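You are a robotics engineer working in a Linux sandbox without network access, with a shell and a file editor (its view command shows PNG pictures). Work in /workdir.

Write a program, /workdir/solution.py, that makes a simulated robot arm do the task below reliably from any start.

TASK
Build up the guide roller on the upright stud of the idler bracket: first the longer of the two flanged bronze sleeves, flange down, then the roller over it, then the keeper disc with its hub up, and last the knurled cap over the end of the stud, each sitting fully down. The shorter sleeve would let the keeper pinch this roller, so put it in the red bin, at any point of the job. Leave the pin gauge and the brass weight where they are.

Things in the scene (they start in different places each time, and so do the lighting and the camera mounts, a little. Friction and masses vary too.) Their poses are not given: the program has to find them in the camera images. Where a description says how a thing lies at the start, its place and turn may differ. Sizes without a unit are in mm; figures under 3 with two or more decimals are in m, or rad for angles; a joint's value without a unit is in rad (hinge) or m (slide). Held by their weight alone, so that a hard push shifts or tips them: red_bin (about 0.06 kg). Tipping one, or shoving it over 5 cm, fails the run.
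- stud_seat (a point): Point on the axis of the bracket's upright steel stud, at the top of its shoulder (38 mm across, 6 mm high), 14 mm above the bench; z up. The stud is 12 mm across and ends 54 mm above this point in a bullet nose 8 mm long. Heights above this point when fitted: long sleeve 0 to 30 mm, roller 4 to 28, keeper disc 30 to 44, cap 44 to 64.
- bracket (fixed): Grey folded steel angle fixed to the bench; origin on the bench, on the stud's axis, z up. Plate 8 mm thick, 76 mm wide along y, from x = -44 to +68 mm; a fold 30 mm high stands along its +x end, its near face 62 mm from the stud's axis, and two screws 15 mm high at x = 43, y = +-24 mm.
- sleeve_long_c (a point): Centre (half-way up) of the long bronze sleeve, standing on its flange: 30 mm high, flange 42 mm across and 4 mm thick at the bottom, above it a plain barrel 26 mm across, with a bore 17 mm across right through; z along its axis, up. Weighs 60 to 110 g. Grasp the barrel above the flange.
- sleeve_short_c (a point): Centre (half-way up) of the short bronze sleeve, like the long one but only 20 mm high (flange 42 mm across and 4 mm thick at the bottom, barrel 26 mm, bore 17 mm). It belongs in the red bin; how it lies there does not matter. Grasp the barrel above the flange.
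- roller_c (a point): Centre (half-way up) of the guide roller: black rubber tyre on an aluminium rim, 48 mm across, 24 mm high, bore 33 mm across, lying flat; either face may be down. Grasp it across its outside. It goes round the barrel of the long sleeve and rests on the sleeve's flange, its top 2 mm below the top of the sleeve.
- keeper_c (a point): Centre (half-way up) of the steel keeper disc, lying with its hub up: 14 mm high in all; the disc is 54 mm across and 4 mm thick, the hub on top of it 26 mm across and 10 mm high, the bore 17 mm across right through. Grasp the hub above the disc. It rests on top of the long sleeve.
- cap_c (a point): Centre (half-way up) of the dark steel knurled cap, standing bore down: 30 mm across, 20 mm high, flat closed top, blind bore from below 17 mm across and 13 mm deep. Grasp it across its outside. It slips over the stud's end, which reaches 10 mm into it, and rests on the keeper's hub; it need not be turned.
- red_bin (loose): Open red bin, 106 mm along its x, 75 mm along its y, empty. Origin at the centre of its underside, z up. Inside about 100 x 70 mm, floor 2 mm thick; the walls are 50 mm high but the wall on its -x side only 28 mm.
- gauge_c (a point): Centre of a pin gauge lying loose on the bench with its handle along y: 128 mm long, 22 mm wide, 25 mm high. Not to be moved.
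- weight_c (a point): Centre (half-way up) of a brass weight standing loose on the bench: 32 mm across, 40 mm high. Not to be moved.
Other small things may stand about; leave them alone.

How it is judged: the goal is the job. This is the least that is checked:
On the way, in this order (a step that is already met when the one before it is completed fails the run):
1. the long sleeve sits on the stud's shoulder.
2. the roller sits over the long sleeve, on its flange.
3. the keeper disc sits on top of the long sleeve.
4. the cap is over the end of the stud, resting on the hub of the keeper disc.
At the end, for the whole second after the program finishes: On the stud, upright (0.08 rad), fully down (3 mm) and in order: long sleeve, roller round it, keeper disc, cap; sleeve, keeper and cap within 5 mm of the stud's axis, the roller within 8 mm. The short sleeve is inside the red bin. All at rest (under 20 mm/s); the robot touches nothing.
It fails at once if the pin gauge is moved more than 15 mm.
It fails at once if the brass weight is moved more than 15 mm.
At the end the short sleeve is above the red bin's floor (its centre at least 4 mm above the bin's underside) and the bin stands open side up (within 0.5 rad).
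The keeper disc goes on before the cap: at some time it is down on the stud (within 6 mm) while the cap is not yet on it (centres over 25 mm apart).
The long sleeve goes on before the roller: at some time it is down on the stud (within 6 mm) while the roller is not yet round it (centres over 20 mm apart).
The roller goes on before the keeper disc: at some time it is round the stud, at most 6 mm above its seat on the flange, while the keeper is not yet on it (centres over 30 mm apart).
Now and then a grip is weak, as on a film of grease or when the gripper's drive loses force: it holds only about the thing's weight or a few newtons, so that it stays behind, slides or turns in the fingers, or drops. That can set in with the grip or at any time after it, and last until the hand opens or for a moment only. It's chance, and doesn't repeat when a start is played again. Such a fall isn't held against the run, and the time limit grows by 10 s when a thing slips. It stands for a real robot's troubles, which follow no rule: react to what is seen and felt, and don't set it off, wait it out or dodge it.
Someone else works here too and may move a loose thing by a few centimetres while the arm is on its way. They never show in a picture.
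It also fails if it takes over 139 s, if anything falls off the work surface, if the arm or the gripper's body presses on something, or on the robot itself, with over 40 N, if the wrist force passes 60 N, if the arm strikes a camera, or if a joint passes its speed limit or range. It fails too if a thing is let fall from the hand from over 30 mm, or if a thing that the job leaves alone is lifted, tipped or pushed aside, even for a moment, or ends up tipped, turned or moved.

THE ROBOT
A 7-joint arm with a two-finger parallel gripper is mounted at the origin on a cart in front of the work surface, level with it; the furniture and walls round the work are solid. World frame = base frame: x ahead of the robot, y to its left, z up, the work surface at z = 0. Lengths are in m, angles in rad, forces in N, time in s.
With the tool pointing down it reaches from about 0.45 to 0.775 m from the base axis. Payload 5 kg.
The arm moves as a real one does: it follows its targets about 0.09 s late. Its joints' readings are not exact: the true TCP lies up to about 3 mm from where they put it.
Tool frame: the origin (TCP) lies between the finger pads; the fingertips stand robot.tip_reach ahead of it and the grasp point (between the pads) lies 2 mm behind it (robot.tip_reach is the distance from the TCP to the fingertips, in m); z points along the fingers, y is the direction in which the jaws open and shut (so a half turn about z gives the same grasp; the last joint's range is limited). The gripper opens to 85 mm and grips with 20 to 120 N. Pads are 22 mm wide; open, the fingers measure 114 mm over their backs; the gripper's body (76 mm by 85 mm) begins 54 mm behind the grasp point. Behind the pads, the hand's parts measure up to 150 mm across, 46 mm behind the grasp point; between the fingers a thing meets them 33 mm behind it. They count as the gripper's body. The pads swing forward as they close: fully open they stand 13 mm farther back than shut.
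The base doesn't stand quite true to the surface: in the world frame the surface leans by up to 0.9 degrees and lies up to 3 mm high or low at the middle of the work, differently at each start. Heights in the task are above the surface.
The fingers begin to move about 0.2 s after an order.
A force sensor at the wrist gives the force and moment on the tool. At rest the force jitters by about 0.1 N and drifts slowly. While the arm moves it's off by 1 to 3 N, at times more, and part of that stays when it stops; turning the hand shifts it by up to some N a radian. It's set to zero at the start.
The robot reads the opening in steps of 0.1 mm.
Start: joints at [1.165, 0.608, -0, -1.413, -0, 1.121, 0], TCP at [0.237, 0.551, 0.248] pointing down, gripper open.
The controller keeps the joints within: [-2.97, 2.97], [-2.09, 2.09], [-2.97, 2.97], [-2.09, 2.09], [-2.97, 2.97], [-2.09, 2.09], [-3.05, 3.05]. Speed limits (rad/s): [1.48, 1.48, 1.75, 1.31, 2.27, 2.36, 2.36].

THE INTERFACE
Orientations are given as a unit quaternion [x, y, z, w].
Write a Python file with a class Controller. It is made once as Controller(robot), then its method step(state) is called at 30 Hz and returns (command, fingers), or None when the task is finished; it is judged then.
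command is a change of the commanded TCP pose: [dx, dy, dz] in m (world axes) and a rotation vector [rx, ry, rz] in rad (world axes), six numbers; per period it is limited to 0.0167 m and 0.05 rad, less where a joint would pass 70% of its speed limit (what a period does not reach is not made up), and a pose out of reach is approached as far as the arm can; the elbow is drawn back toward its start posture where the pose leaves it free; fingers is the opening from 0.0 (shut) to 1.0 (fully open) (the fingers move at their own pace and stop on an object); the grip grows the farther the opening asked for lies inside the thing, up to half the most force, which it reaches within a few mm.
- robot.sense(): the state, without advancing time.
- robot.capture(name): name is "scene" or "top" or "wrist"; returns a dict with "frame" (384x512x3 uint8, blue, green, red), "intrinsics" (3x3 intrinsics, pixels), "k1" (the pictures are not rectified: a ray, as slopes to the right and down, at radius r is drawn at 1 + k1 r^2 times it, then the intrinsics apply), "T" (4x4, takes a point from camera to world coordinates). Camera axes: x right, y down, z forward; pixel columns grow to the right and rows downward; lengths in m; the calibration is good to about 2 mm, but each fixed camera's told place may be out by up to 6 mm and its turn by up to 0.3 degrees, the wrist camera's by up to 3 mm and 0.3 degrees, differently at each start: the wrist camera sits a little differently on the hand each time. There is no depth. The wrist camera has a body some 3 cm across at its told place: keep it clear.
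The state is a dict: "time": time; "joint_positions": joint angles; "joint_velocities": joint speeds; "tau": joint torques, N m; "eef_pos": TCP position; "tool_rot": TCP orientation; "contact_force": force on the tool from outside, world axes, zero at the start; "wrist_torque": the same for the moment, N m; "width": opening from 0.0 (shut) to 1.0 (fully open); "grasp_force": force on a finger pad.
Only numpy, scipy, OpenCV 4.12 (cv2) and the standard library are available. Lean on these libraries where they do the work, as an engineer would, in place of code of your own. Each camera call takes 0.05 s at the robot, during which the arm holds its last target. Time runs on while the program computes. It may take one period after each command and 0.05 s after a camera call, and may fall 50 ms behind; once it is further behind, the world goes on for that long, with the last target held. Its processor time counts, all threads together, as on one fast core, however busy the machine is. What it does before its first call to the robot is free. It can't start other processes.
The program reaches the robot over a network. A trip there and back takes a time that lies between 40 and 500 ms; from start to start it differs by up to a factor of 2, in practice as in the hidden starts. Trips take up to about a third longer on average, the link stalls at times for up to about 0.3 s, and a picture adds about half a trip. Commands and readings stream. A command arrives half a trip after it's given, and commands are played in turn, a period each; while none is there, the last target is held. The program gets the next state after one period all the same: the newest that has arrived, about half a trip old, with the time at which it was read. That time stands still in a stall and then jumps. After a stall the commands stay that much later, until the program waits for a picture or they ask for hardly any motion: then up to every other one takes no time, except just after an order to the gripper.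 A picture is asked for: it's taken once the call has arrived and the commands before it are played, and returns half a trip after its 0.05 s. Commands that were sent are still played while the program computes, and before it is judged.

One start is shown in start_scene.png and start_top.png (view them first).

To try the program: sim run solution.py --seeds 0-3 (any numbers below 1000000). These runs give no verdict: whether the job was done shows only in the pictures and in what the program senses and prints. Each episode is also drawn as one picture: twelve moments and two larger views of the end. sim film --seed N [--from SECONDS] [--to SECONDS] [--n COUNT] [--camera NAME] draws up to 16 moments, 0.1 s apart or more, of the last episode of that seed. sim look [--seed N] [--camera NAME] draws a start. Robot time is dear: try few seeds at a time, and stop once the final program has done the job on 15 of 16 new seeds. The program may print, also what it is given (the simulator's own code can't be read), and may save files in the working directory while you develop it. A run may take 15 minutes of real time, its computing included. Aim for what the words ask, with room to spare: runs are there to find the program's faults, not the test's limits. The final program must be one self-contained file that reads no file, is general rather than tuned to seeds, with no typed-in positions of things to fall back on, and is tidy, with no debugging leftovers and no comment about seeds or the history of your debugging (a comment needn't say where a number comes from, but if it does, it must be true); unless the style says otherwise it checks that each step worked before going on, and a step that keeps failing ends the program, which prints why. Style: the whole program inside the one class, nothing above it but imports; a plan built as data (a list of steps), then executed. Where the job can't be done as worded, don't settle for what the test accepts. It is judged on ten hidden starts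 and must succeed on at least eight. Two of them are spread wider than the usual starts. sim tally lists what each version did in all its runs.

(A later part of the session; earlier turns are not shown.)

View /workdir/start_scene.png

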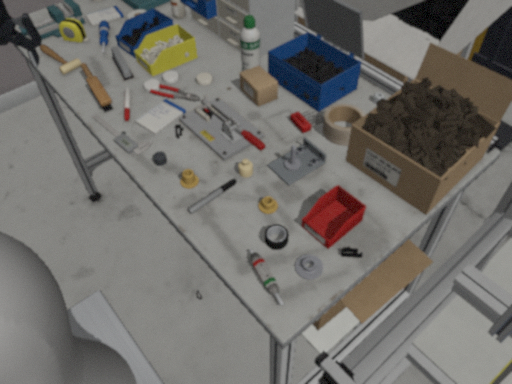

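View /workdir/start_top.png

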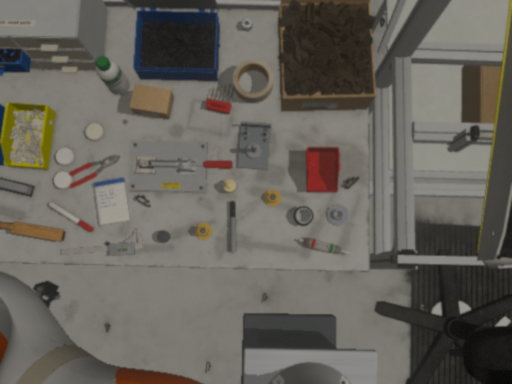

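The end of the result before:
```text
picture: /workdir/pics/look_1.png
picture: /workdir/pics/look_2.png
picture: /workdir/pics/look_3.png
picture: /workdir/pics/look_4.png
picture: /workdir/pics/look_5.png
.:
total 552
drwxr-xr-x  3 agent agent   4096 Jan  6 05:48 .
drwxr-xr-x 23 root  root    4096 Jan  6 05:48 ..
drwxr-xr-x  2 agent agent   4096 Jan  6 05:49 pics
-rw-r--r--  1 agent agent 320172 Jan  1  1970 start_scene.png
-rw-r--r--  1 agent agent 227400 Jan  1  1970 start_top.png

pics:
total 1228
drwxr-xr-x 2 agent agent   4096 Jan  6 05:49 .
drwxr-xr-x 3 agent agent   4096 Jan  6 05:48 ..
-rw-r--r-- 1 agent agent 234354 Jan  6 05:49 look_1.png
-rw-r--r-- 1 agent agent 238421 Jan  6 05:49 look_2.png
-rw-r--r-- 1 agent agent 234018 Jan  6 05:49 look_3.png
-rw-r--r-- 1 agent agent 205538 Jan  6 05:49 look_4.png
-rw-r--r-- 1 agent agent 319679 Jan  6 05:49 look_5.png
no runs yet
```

```bash
cd /workdir; python3 -c "
import cv2,numpy as np
im=[cv2.imread(f'pics/look_{i}.png') for i in range(1,5)]
print([i.shape for i in im])
cv2.imwrite('m.png',cv2.resize(np.vstack([np.hstack(im[:2]),np.hstack(im[2:])]),None,fx=1.6,fy=1.6,interpolation=cv2.INTER_CUBIC))"
```

View /workdir/m.png

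```text
[(384, 512, 3), (384, 512, 3), (384, 512, 3), (384, 512, 3)]
```

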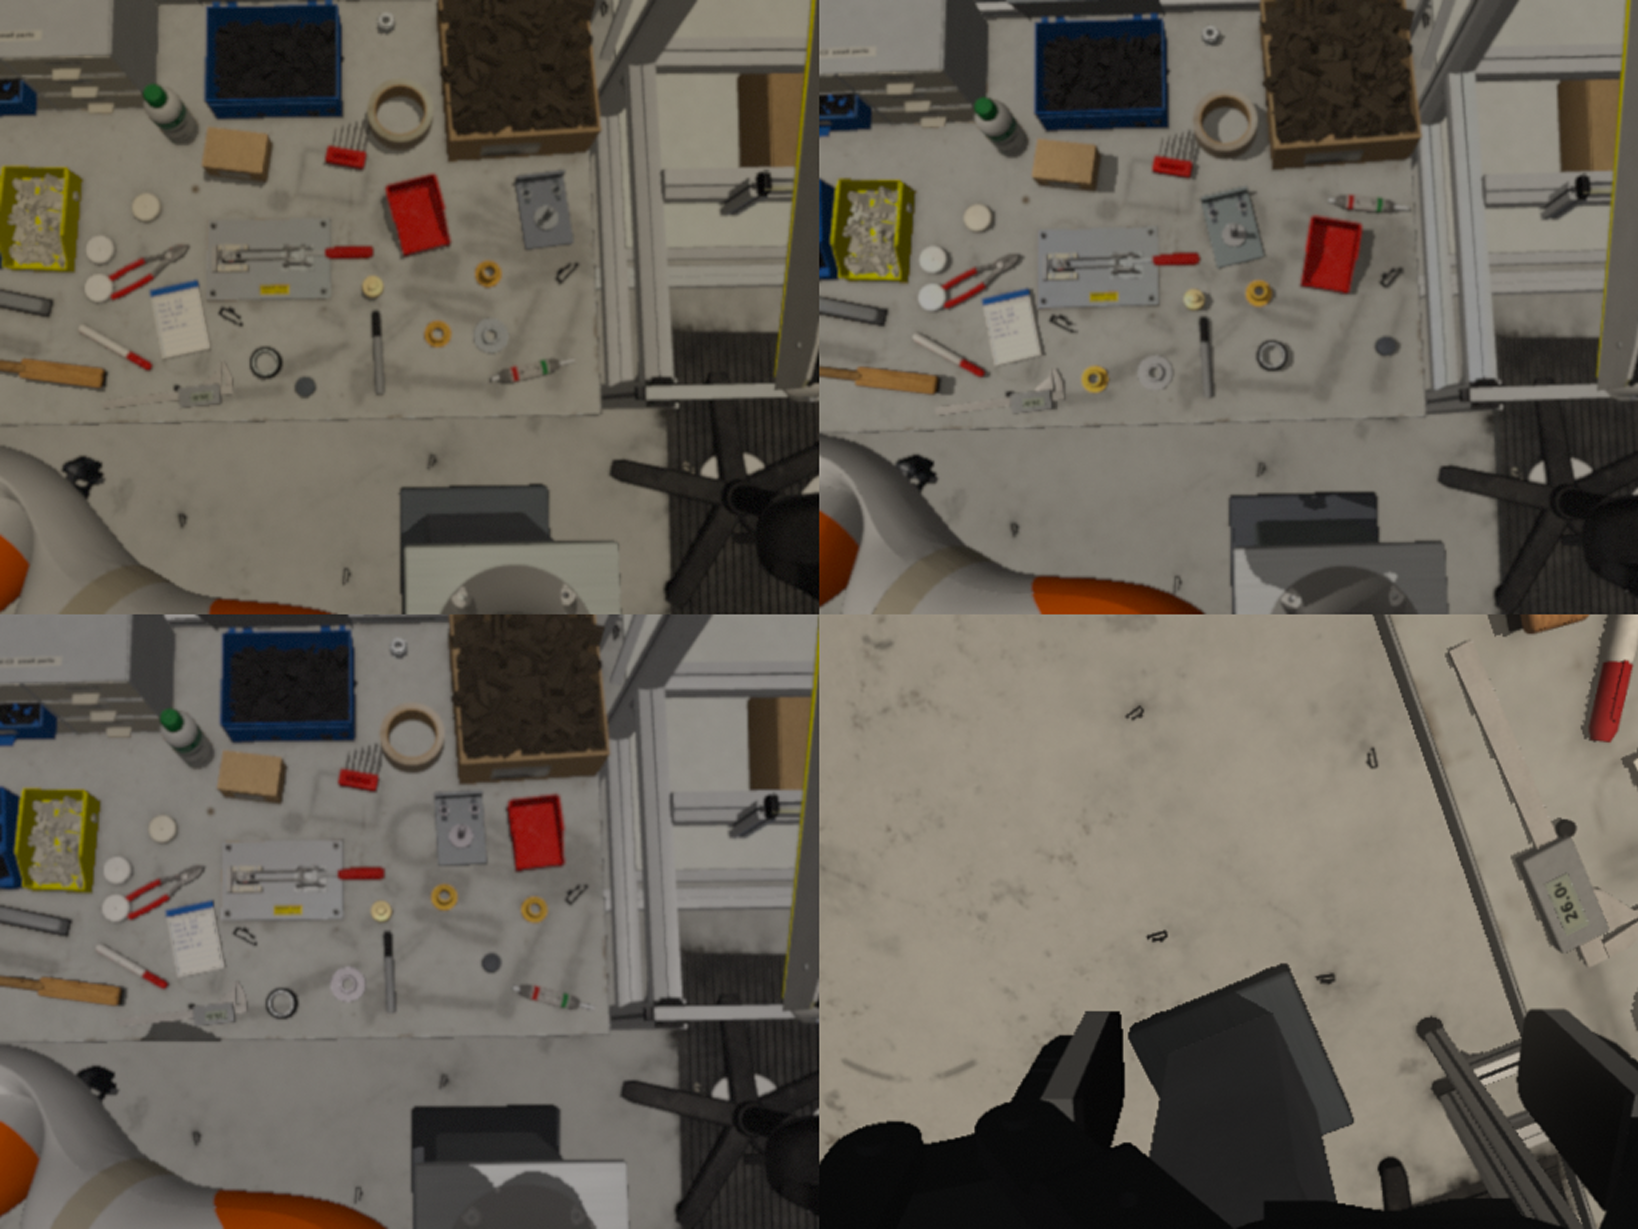

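```bash
mkdir -p /workdir/d && cd /workdir; cat > probe0.py <<'E'
import numpy as np, pickle, time
class Controller:
    def __init__(s, robot):
        s.r=robot; s.n=0
        np.set_printoptions(precision=4,suppress=True)
        print([a for a in dir(robot) if not a.startswith('_')], robot.tip_reach)
    def step(s, st):
        if s.n==0:
            print(st)
            d={'st':st}
            for c in ['top','scene','wrist']:
                d[c]=s.r.capture(c); print(c,{k:v for k,v in d[c].items() if k!='frame'}, s.r.sense()['time'])
            pickle.dump(d,open('d/p0.pkl','wb'))
        s.n+=1
        print(st['time'],st['width'],st['grasp_force'])
        if s.n>10: return None
        return [0]*6,1.0
E
sim run probe0.py --seeds 1
```

```text
seed 1: ran (2.14 s)
  peaks (forces smoothed over 0.04 s; joint_speed as a share of its limit): {'wrist_N': 0.02, 'joint_speed': 0.0}
  printed:
    ['IKError', 'capture', 'sense', 'tip_reach'] 0.017
    {'time': 0.0, 'joint_positions': array([ 1.165 ,  0.6078,  0.    , -1.4132,  0.    ,  1.1206, -0.    ]), 'joint_velocities': array([-0.0005, -0.0002,  0.001 ,  0.0006,  0.0003,  0.0008,  0.0004]), 'tau': array([ -0.6764, -58.0739,  -0.7039,  23.9623,  -0.6386,  -0.0022,
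             0.0166]), 'eef_pos': array([0.2368, 0.5513, 0.2483]), 'tool_rot': array([ 0.8351,  0.5501, -0.    ,  0.    ]), 'contact_force': array([0., 0., 0.]), 'wrist_torque': array([ 0.0029, -0.0067,  0.002 ]), 'grasp_force': 0.0, 'width': 0.9995901639344263}
    top {'intrinsics': array([[553.7919,   0.    , 261.2201],
           [  0.    , 553.7919, 188.8952],
           [  0.    ,   0.    ,   1.    ]]), 'k1': -0.04417202807740739, 'T': array([[-0.0191, -0.9937,  0.1102,  0.3611],
           [-0.9998,  0.0184, -0.0075,  0.1493],
           [ 0.0054, -0.1103, -0.9939,  1.3444],
           [ 0.    ,  0.    ,  0.    ,  1.    ]])} 0.1083
    scene {'intrinsics': array([[450.1754,   0.    , 266.1694],
           [  0.    , 450.1754, 182.6747],
           [  0.    ,   0.    ,   1.    ]]), 'k1': -0.03875350809000972, 'T': array([[ 0.7707, -0.4876,  0.4103,  0.1649],
           [-0.6371, -0.5777,  0.5103, -0.3252],
           [-0.0118, -0.6547, -0.7558,  0.7484],
           [ 0.    ,  0.    ,  0.    ,  1.    ]])} 0.2917
    wrist {'intrinsics': array([[415.8252,   0.    , 258.321 ],
           [  0.    , 415.8252, 181.6582],
           [  0.    ,   0.    ,   1.    ]]), 'k1': -0.04971243298960903, 'T': array([[ 0.9192, -0.3804, -0.1013,  0.2435],
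           [-0.3937, -0.8879, -0.2381,  0.6185],
           [ 0.0007,  0.2587, -0.966 ,  0.3736],
           [ 0.    ,  0.    ,  0.    ,  1.    ]])} 0.425
    0.0 0.9995901639344263 0.0
    0.475 0.9995901639344263 0.0
    0.5 0.9995901639344263 0.0
    0.5417 0.9995901639344263 0.0
    0.5667 0.9995901639344263 0.0
    0.6083 0.9995901639344263 0.0
    0.6333 0.9995901639344263 0.0
    0.6667 0.9995901639344263 0.0
    0.6917 0.9995901639344263 0.0
    0.7333 0.9995901639344263 0.0
    0.7667 0.9995901639344263 0.0
seed 1 drawn, picture: /workdir/pics/film_1_1.png
1 run
```

```bash
cd /workdir; cat > common.py <<'E'
import numpy as np, cv2, pickle
from scipy.spatial.transform import Rotation as Rot
np.set_printoptions(precision=4,suppress=True,linewidth=160)
def proj(c,P):
    P=np.asarray(P,float);T=c['T'];K=c['intrinsics']
    q=(P-T[:3,3])@T[:3,:3]; s=q[...,:2]/q[...,2:]
    s=s*(1+c['k1']*(s**2).sum(-1,keepdims=True))
    return s*K[0,0]+K[:2,2]
def ortho(c,z,x0=.35,x1=.85,y0=-.25,y1=.5,res=.001):
    X,Y=np.meshgrid(np.arange(x1,x0,-res),np.arange(y1,y0,-res),indexing='ij')
    uv=proj(c,np.stack([X,Y,0*X+z],-1)).astype('f')
    return cv2.remap(c['frame'],uv[...,0],uv[...,1],cv2.INTER_CUBIC)
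E
python3 -c "
from common import *
d=pickle.load(open('d/p0.pkl','rb'))
st=d['st'];R=Rot.from_quat(st['tool_rot']).as_matrix();print(R)
T=d['wrist']['T'];print(R.T@T[:3,:3],R.T@(T[:3,3]-st['eef_pos']))
a=[ortho(d[c],0.01,res=.0006) for c in ['top','scene']]
for im in a:
  for x in np.arange(.4,.85,.1): cv2.putText(im,'%.1f'%x,(0,int((.85-x)/.0006)),0,.5,(0,255,255))
  for y in np.arange(-.2,.5,.1): cv2.putText(im,'|%.1f'%y,(int((.5-y)/.0006),820),0,.5,(0,255,255))
cv2.imwrite('m.png',np.vstack(a))
"
```

View /workdir/m.png

```text
[[ 0.3947  0.9188 -0.    ]
 [ 0.9188 -0.3947 -0.    ]
 [-0.     -0.     -1.    ]]
[[ 0.0012 -0.966  -0.2587]
 [ 1.      0.0009  0.0009]
 [-0.0007 -0.2587  0.966 ]] [ 0.0644 -0.0204 -0.1253]
```

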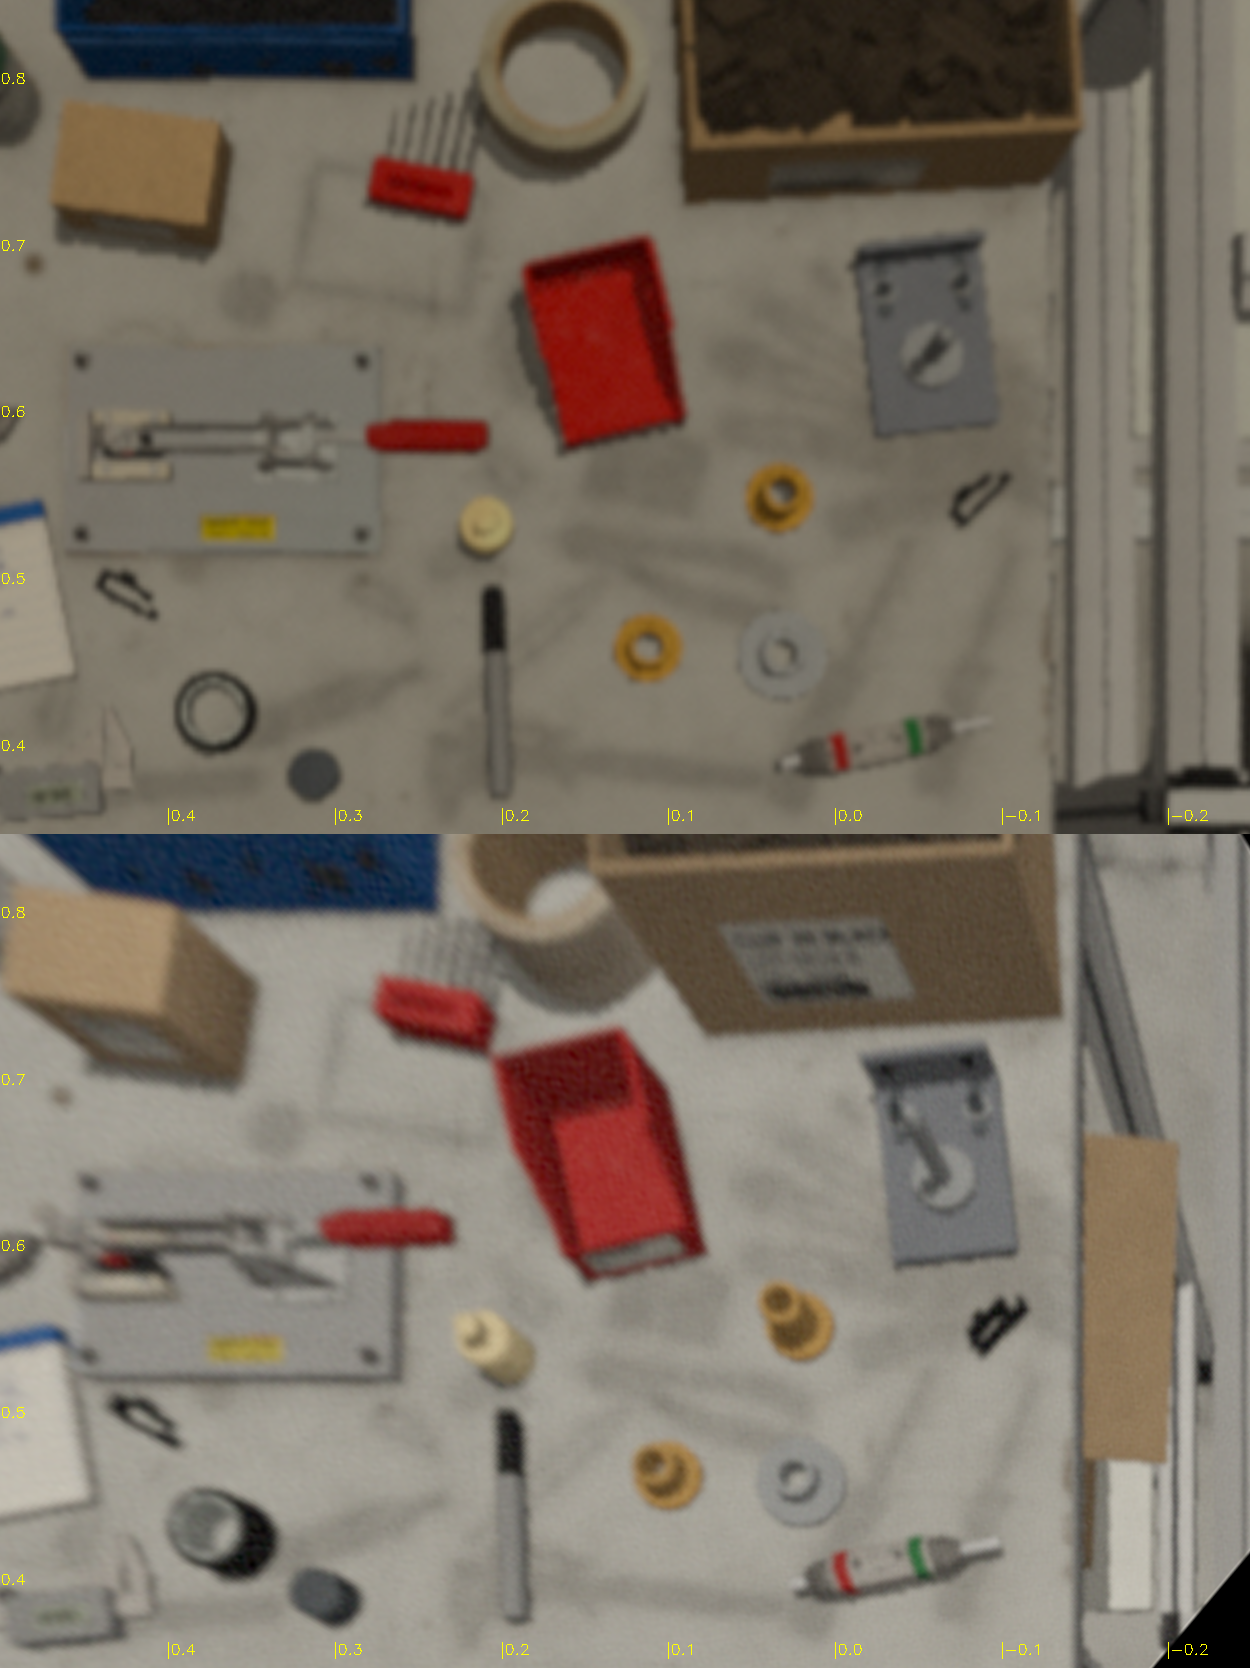

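```bash
cd /workdir; cat > probe1.py <<'E'
import numpy as np, pickle, time
from scipy.spatial.transform import Rotation as Rot
class Controller:
    def __init__(s, robot):
        s.r=robot; s.g=s.run(); s.log=[]; s.pics=[]; s.f=1.0; s.p=None
    def step(s, st):
        s.st=st
        if s.p is None: s.p=st['eef_pos'].copy(); s.R=Rot.from_quat(st['tool_rot'])
        s.log.append((dict(st),s.p.copy(),s.f))
        c=next(s.g,None)
        if c is None:
            pickle.dump((s.log,s.pics),open('d/p1.pkl','wb')); return None
        return c,s.f
    def wait(s,t):
        for i in range(int(t*30)): yield np.zeros(6)
    def move(s,p,yaw=0,v=.25):
        R=Rot.from_euler('z',yaw)*Rot.from_euler('x',np.pi)
        d=np.r_[np.array(p)-s.p,(R*s.R.inv()).as_rotvec()]
        n=int(30*max(1.57*np.linalg.norm(d[:3])/v,1.57*np.linalg.norm(d[3:])/1.4,.4))
        for k in np.diff((1-np.cos(np.linspace(0,np.pi,n+1)))/2):
            s.p=s.p+d[:3]*k
            yield d*k
        s.R=R
        yield from s.wait(.4)
    def cap(s,n,c='wrist'):
        im=s.r.capture(c); s.pics.append((n,im,s.r.sense(),s.p.copy()))
    def run(s):
        yield from s.move([.52,.3,.33],0,.35); s.cap('s1')
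        yield from s.move([.6,.03,.33],0,.35); s.cap('s2'); s.cap('top','top'); s.cap('scene','scene')
        yield from s.move([.634,-.058,.12]); s.cap('stud')
        yield from s.move([.42,.372,.08],0,.35); s.cap('roller')
        yield from s.move([.383,.313,.08]); s.cap('cap')
        yield from s.move([.453,.032,.08]); s.cap('keeper')
        yield from s.move([.548,.034,.08]); s.cap('long')
        s.f=.6
        yield from s.move([.548,.034,.03]); s.cap('long2')
        s.f=.1
        yield from s.wait(1)
        yield from s.move([.548,.034,.115]); s.cap('held')
        yield from s.move([.634,-.058,.115]); s.cap('held_stud')
        yield from s.move([.614,-.058,.115]); s.cap('held_stud2')
E
sim run probe1.py --seeds 1; python3 -c "
from common import *
log,pics=pickle.load(open('d/p1.pkl','rb'))
for n,c,st,p in pics:
  R=Rot.from_quat(st['tool_rot']).as_matrix();T=c['T']
  print(n,st['time'],(st['eef_pos']-p)*1e3,R.T@(T[:3,3]-st['eef_pos'])*1e3,st['contact_force'],st['width']*85,st['grasp_force'])
im=[c['frame'] for n,c,_,_ in pics if n not in ['scene']]
cv2.imwrite('m.png',np.vstack([np.hstack(im[i:i+3]) for i in range(0,12,3)]))
"
```

View /workdir/m.png

```text
seed 1: ran (20.25 s)
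  peaks (forces smoothed over 0.04 s; joint_speed as a share of its limit): {'wrist_N': 11.67, 'joint_speed': 0.61}
seed 1 drawn, picture: /workdir/pics/film_2_1.png
1 run
s1 2.2667 [ 0.009  -0.0203 -0.0027] [  64.4375  -20.4372 -125.335 ] [-1.2057  0.0129  0.1324] 84.96516393442624 0.0
s2 4.0667 [ 0.0015 -0.0054  0.0138] [  64.448   -20.4222 -125.3166] [-1.0932  0.3954 -0.2004] 84.96516393442624 0.0
top 4.2083 [ 0.0044 -0.0112  0.01  ] [ -238.8408  -119.2879 -1014.4243] [-1.2007  0.2619 -0.3589] 84.96516393442624 0.0
scene 4.35 [ 0.0081 -0.0078  0.0006] [-435.0961  355.1796 -418.4229] [-1.3979  0.3856 -0.1968] 84.96516393442624 0.0
stud 6.3667 [-0.0066  0.0042 -0.0071] [  64.4516  -20.4128 -125.3398] [-1.5242  0.0728  0.0432] 84.96516393442624 0.0
roller 9.075 [0.0119 0.001  0.0089] [  64.438   -20.4209 -125.3226] [-1.2804 -0.0277  0.067 ] 84.96516393442624 0.0
cap 10.075 [-0.009   0.0016 -0.0028] [  64.4552  -20.4169 -125.3381] [-1.22    0.153   0.1079] 84.96516393442624 0.0
keeper 12.4417 [-0.0069  0.0057  0.0037] [  64.4536  -20.4132 -125.3294] [-1.01   -0.0305  0.1854] 84.96516393442624 0.0
long 13.5667 [ 0.0042 -0.0015  0.008 ] [  64.443   -20.4205 -125.3235] [-1.2488  0.121   0.1997] 84.96516393442624 0.0
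long2 14.5417 [ 0.0047 -0.0008  0.0048] [  64.4432  -20.4208 -125.3255] [-1.091   0.1754  0.1483] 51.0 0.0
held 16.6333 [-0.0111  0.0034 -0.0086] [  64.4411  -20.416  -125.3244] [-1.1114  0.0888 -0.7676] 23.096311475409838 57.32610194943845
held_stud 17.95 [-0.0136  0.0019 -0.0188] [  64.441   -20.4183 -125.3235] [-1.2445  0.3702 -0.5624] 23.096311475409838 57.333186054602265
held_stud2 18.925 [-0.0205 -0.0044 -0.0245] [  64.4457  -20.4275 -125.334 ] [-0.9929  0.045  -0.6427] 23.096311475409838 57.332667047157884
```

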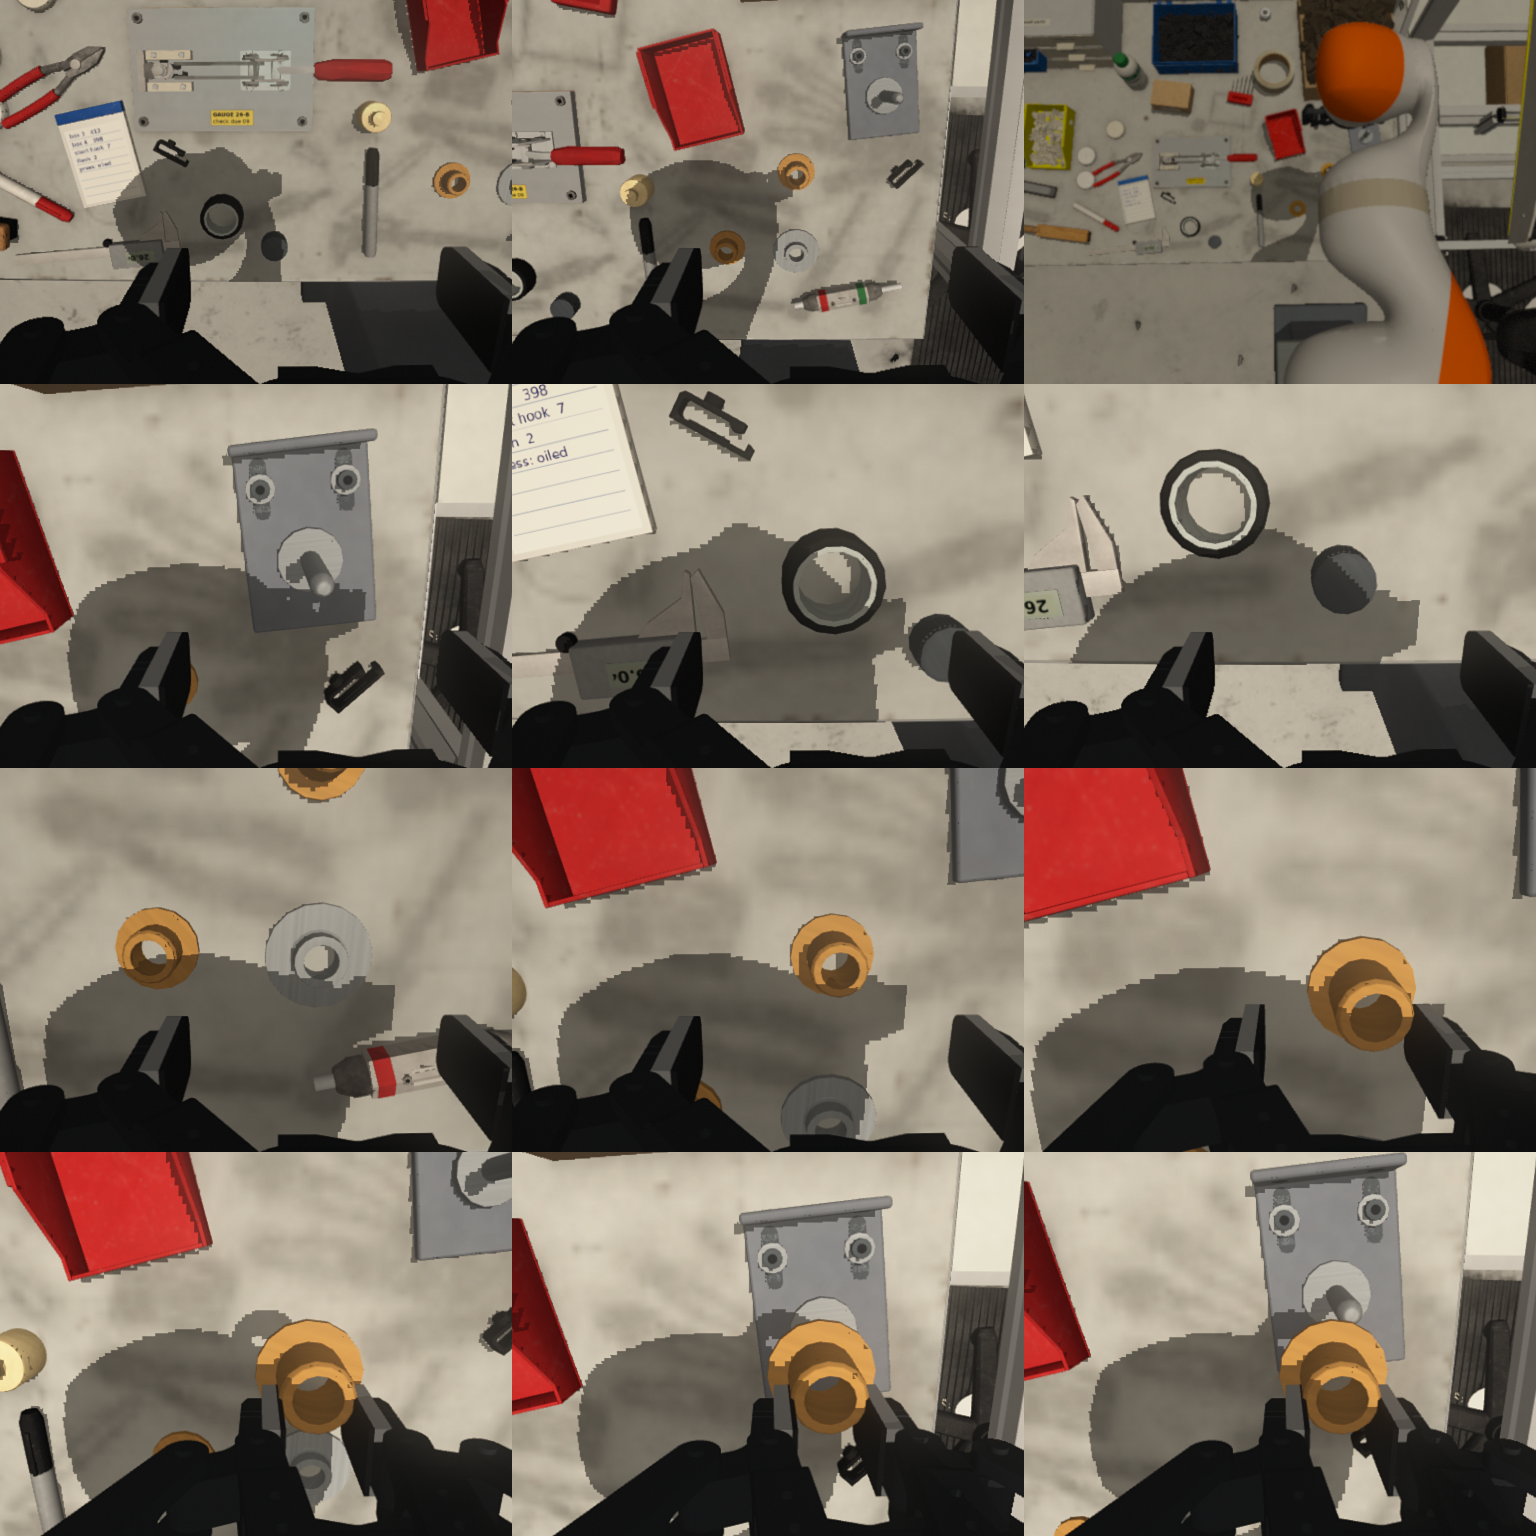

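```bash
cd /workdir; python3 -c "
from common import *
log,pics=pickle.load(open('d/p1.pkl','rb'))
D={n:c['frame'] for n,c,_,_ in pics}
def cr(n,x,y): return cv2.resize(D[n][y-80:y+80,x-80:x+80],None,fx=3.2,fy=3.2,interpolation=cv2.INTER_CUBIC)
im=[cr('stud',310,170),cr('roller',320,195),cr('cap',320,195),cr('keeper',318,185),cr('long',320,185),cr('held',315,230),cr('held_stud2',315,150),cr('cap',190,120),cr('keeper',160,180)]
cv2.imwrite('m.png',np.vstack([np.hstack(im[i:i+3]) for i in range(0,9,3)]))
for st,p,f in log:
  if 13.5<st['time']<16.7: print('%.3f'%st['time'],(st['eef_pos']-p)*1e3,f,'%.1f %.1f'%(st['width']*85,st['grasp_force']),st['contact_force'])
"
```

View /workdir/m.png

```text
13.617 [0.01  0.016 0.864] 0.6 85.0 0.0 [-1.2618  0.1187  0.0782]
13.650 [0.     0.0102 3.351 ] 0.6 85.0 0.0 [-1.1801  0.1721  0.1646]
13.683 [ 0.0176 -0.0059  7.3201] 0.6 85.0 0.0 [-1.2783  0.1267  0.3548]
13.717 [ 0.065   0.0064 12.319 ] 0.6 85.0 0.0 [-1.4699  0.0446  0.4457]
13.750 [ 0.1006  0.0046 17.6656] 0.6 85.0 0.0 [-0.9162  0.0387  2.0326]
13.783 [ 0.2133  0.0085 22.434 ] 0.6 85.0 0.0 [-1.18   -0.2487  2.469 ]
13.817 [ 0.2608  0.0039 25.8054] 0.6 85.0 0.0 [-0.3352 -0.6569  1.6346]
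13.850 [ 0.3238  0.0198 27.5852] 0.6 85.0 0.0 [-0.6162  0.4242  1.1488]
13.867 [ 0.3311  0.0331 30.2311] 0.6 83.6 0.0 [-0.4412 -0.0111  1.3062]
13.925 [ 0.2668  0.0178 23.9133] 0.6 76.2 0.0 [-1.044   0.214   0.5098]
13.958 [ 0.196   0.0163 20.1674] 0.6 71.7 0.0 [-1.3097  0.9188  0.1708]
13.983 [ 0.1087  0.0049 16.4773] 0.6 68.2 0.0 [-1.1343  0.3479 -0.2999]
14.025 [-0.0472  0.0091  9.7096] 0.6 62.4 0.0 [-1.2994 -0.2615 -2.2267]
14.050 [-0.1378  0.0076  6.3849] 0.6 58.7 0.0 [-0.9771 -0.5357 -1.4617]
14.083 [-0.2176 -0.0016  3.1626] 0.6 53.8 0.0 [-0.6833  0.0064 -2.2043]
14.117 [-0.2934  0.0085  1.2094] 0.6 51.3 0.0 [-1.0055 -0.0438 -2.2145]
14.142 [-0.3052 -0.0096  0.4676] 0.6 51.0 0.0 [-1.2619  0.1251 -1.1468]
14.183 [-0.2167 -0.0037  0.0141] 0.6 51.0 0.0 [-0.6632 -0.0386 -0.0326]
14.217 [-0.1243 -0.0003 -0.0474] 0.6 51.0 0.0 [-0.9148  0.0751 -0.1222]
14.258 [-0.0696  0.0096 -0.0522] 0.6 51.0 0.0 [-1.0036 -0.0127  0.156 ]
14.275 [-0.0452 -0.0017 -0.0396] 0.6 51.0 0.0 [-1.034   0.2194  0.1486]
14.317 [-0.0247 -0.0081 -0.0229] 0.6 51.0 0.0 [-1.1783  0.1129  0.0809]
14.350 [-0.0075 -0.0058 -0.0118] 0.6 51.0 0.0 [-1.0594  0.078   0.1724]
14.392 [ 0.002   0.0118 -0.0003] 0.6 51.0 0.0 [-1.0539  0.1221  0.0435]
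14.575 [0.011  0.0002 0.0173] 0.1 51.0 0.0 [-1.1083  0.1641  0.1039]
14.608 [ 0.0119 -0.0065  0.0074] 0.1 51.0 0.0 [-1.2496  0.1457  0.1345]
14.642 [0.0099 0.0007 0.0033] 0.1 51.0 0.0 [-1.186   0.2072  0.1189]
14.675 [ 0.0063 -0.0039 -0.    ] 0.1 51.0 0.0 [-1.0606  0.1383 -0.0963]
14.708 [-0.0034 -0.0017 -0.0034] 0.1 51.0 0.0 [-1.1076  0.1361  0.0186]
14.733 [ 0.012  -0.0054  0.0129] 0.1 51.0 0.0 [-1.1925  0.2498  0.0851]
14.775 [0.0043 0.0073 0.0073] 0.1 51.0 0.0 [-1.0751  0.1609 -0.0327]
14.800 [-0.006   0.0089  0.0001] 0.1 51.0 0.0 [-1.1917  0.2205  0.0072]
14.850 [ 0.0066 -0.0178  0.0023] 0.1 46.3 0.0 [-1.0674  0.0046  0.0534]
14.875 [ 0.0043 -0.0103  0.0053] 0.1 42.7 0.1 [-0.9944 -0.0867  0.2002]
14.908 [ 0.0059 -0.0168  0.0108] 0.1 37.8 0.0 [-1.136   0.0313  0.1271]
14.942 [ 0.0079 -0.0318  0.006 ] 0.1 32.8 0.1 [-1.2112  0.0122  0.1814]
14.975 [ 0.0105 -0.0122  0.0097] 0.1 27.9 0.1 [-1.105  -0.1011  0.283 ]
15.017 [0.0817 0.048  0.152 ] 0.1 23.3 56.5 [-3.1143 -0.2135 17.1938]
15.042 [0.1686 0.0409 0.2584] 0.1 23.2 56.8 [-2.8707  0.1658 11.6204]
15.075 [0.176  0.0356 0.2729] 0.1 23.2 56.8 [-3.1939  0.4042 11.169 ]
15.108 [0.1807 0.0427 0.2769] 0.1 23.2 56.8 [-3.1877  0.2248 11.1335]
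15.142 [0.1712 0.0535 0.2716] 0.1 23.2 56.8 [-3.2     0.2798 11.3036]
15.183 [0.1718 0.0399 0.2749] 0.1 23.2 56.8 [-3.2214  0.2623 11.2174]
15.192 [0.1738 0.0337 0.2714] 0.1 23.2 56.8 [-3.2709  0.2379 11.196 ]
15.250 [0.1765 0.0388 0.2788] 0.1 23.2 56.8 [-3.2163  0.3761 11.1902]
15.283 [0.1699 0.0452 0.2657] 0.1 23.2 56.8 [-3.2698  0.1812 11.1939]
15.308 [0.1765 0.0357 0.272 ] 0.1 23.2 56.8 [-3.1658  0.318  11.2393]
15.342 [0.1715 0.0311 0.2743] 0.1 23.2 56.8 [-3.1413  0.318  11.168 ]
15.375 [0.1744 0.0466 0.274 ] 0.1 23.2 56.8 [-3.2352  0.2418 11.2253]
15.408 [0.17   0.0386 0.2679] 0.1 23.2 56.8 [-3.2106  0.2523 11.2237]
15.450 [0.1617 0.0451 0.2646] 0.1 23.2 56.8 [-3.1907  0.1837 11.2649]
15.475 [0.1643 0.0456 0.2625] 0.1 23.2 56.8 [-3.2405  0.2757 11.2174]
15.508 [0.1671 0.0422 0.2711] 0.1 23.2 56.8 [-3.2583  0.4161 11.3072]
15.533 [0.1727 0.0501 0.274 ] 0.1 23.2 56.8 [-3.2376  0.3276 11.2261]
15.533 [ 0.1727  0.0501 -0.5426] 0.1 23.2 56.8 [-3.2376  0.3276 11.2261]
15.608 [ 0.1571  0.0417 -2.9717] 0.1 23.2 56.8 [-3.1913  0.3894 11.2625]
15.642 [ 0.1591  0.0356 -6.9076] 0.1 23.2 56.8 [-3.2871  0.3455 11.2794]
15.675 [  0.1565   0.0413 -12.171 ] 0.1 23.2 56.8 [-3.0358  0.3169 10.636 ]
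15.717 [  0.1007   0.0302 -18.3456] 0.1 23.1 57.3 [-1.1671  0.165  -2.5906]
15.742 [ -0.0421   0.0319 -25.046 ] 0.1 23.1 57.3 [-1.2962  0.5545 -3.2875]
15.775 [ -0.2105   0.0015 -31.0831] 0.1 23.1 57.3 [-1.0826  0.1634 -4.1862]
15.808 [ -0.2975  -0.0131 -36.0432] 0.1 23.1 57.3 [-0.8118  0.2696 -4.0079]
15.842 [ -0.3191  -0.0125 -39.6451] 0.1 23.1 57.3 [-1.3147 -0.4314 -3.2737]
15.867 [ -0.3111  -0.0119 -43.3101] 0.1 23.1 57.3 [-1.5689 -0.5303 -2.5356]
15.908 [ -0.2552  -0.0059 -42.1991] 0.1 23.1 57.3 [-1.0202  0.0283 -2.2045]
15.942 [ -0.1856  -0.0133 -41.0318] 0.1 23.1 57.3 [-0.1461 -0.4293 -1.4921]
15.975 [ -0.0968  -0.0022 -38.2868] 0.1 23.1 57.3 [-1.1673 -0.6382 -0.6816]
16.008 [ -0.007    0.0092 -34.0667] 0.1 23.1 57.3 [-0.886  -0.8314 -0.1711]
16.050 [  0.0872   0.002  -26.6184] 0.1 23.1 57.3 [-1.4129 -0.2283 -0.0346]
16.075 [  0.1405   0.0003 -21.9055] 0.1 23.1 57.3 [-1.89   -0.8886 -0.1783]
16.100 [  0.1858   0.0085 -16.8296] 0.1 23.1 57.3 [-1.9704 -0.5707  0.6385]
16.142 [ 0.2507  0.0209 -9.6474] 0.1 23.1 57.3 [-1.9388 -0.1778  1.3955]
16.175 [ 0.2899  0.014  -5.3152] 0.1 23.1 57.3 [-2.008   0.8176  2.3371]
16.208 [ 0.3271  0.0201 -2.3936] 0.1 23.1 57.3 [-1.4661  0.1468  1.831 ]
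16.250 [ 0.3166  0.0097 -0.5829] 0.1 23.1 57.3 [-1.2122  0.2684  0.7539]
16.275 [ 0.275   0.0128 -0.1652] 0.1 23.1 57.3 [-1.0956  0.449   0.1506]
16.300 [ 0.1982  0.0162 -0.0039] 0.1 23.1 57.3 [-1.2021  0.4157 -0.3193]
16.342 [0.0955 0.0128 0.0554] 0.1 23.1 57.3 [-1.1713  0.1411 -0.595 ]
16.358 [ 0.0712 -0.0001  0.0561] 0.1 23.1 57.3 [-1.2112  0.1574 -0.7426]
16.408 [0.0111 0.0123 0.0236] 0.1 23.1 57.3 [-1.2354  0.0679 -0.5977]
16.442 [0.0053 0.0073 0.0104] 0.1 23.1 57.3 [-1.1585  0.1032 -0.6979]
16.483 [-0.0056  0.0037  0.0033] 0.1 23.1 57.3 [-1.2263 -0.0486 -0.6182]
16.658 [-0.4113  0.4306 -0.0088] 0.1 23.1 57.3 [-1.1392  0.1888 -0.726 ]
16.692 [-1.6095  1.7135 -0.019 ] 0.1 23.1 57.3 [-1.1616  0.0564 -0.5632]
```

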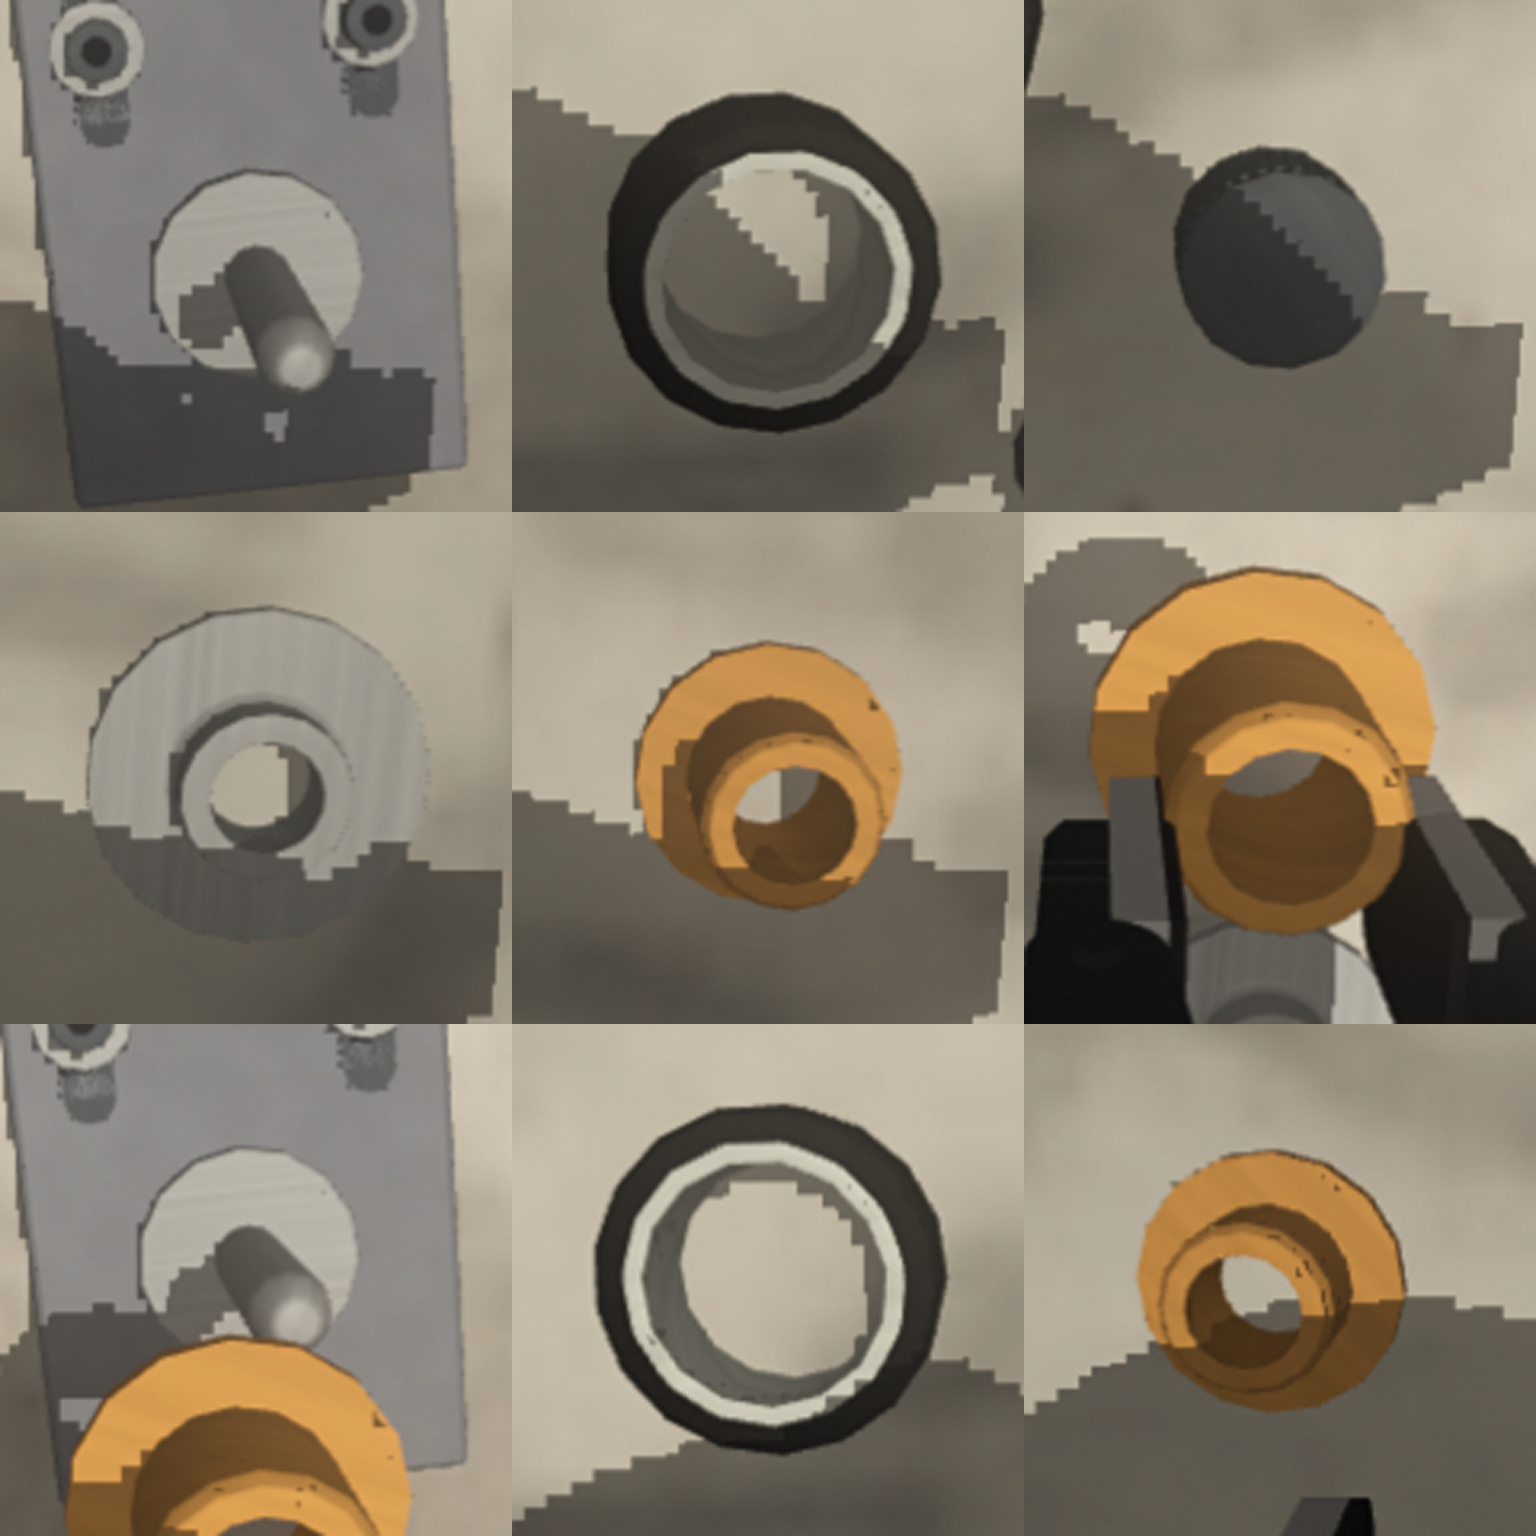

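```bash
cd /workdir; cat > probe2.py <<'E'
import numpy as np, pickle, os
class Controller:
    def __init__(s, robot): s.r=robot
    def step(s, st):
        d={c:s.r.capture(c) for c in ['top','scene']}
        print(s.r.sense()['time'])
        pickle.dump(d,open('d/fix_%08x.pkl'%int(d['top']['frame'].sum()),'wb'))
E
sim run probe2.py --seeds 0-15 | grep -E "^    " | tr -d '\n'; python3 -c "
from common import *
import glob
F=sorted(glob.glob('d/fix_*'))
im=[ortho(pickle.load(open(f,'rb'))['top'],.01,.3,.8,-.2,.5,.0014)[:357,:500] for f in F]
cv2.imwrite('m.png',np.vstack([np.hstack(im[i:i+4]) for i in range(0,16,4)]))
"
```

View /workdir/m.png

```text
    0.2083    0.2917    0.3583    0.2333    0.25    0.3667    0.2583    0.2167    0.2917    0.2167    0.2167    0.25    0.2167    0.2333    0.275    0.225
```

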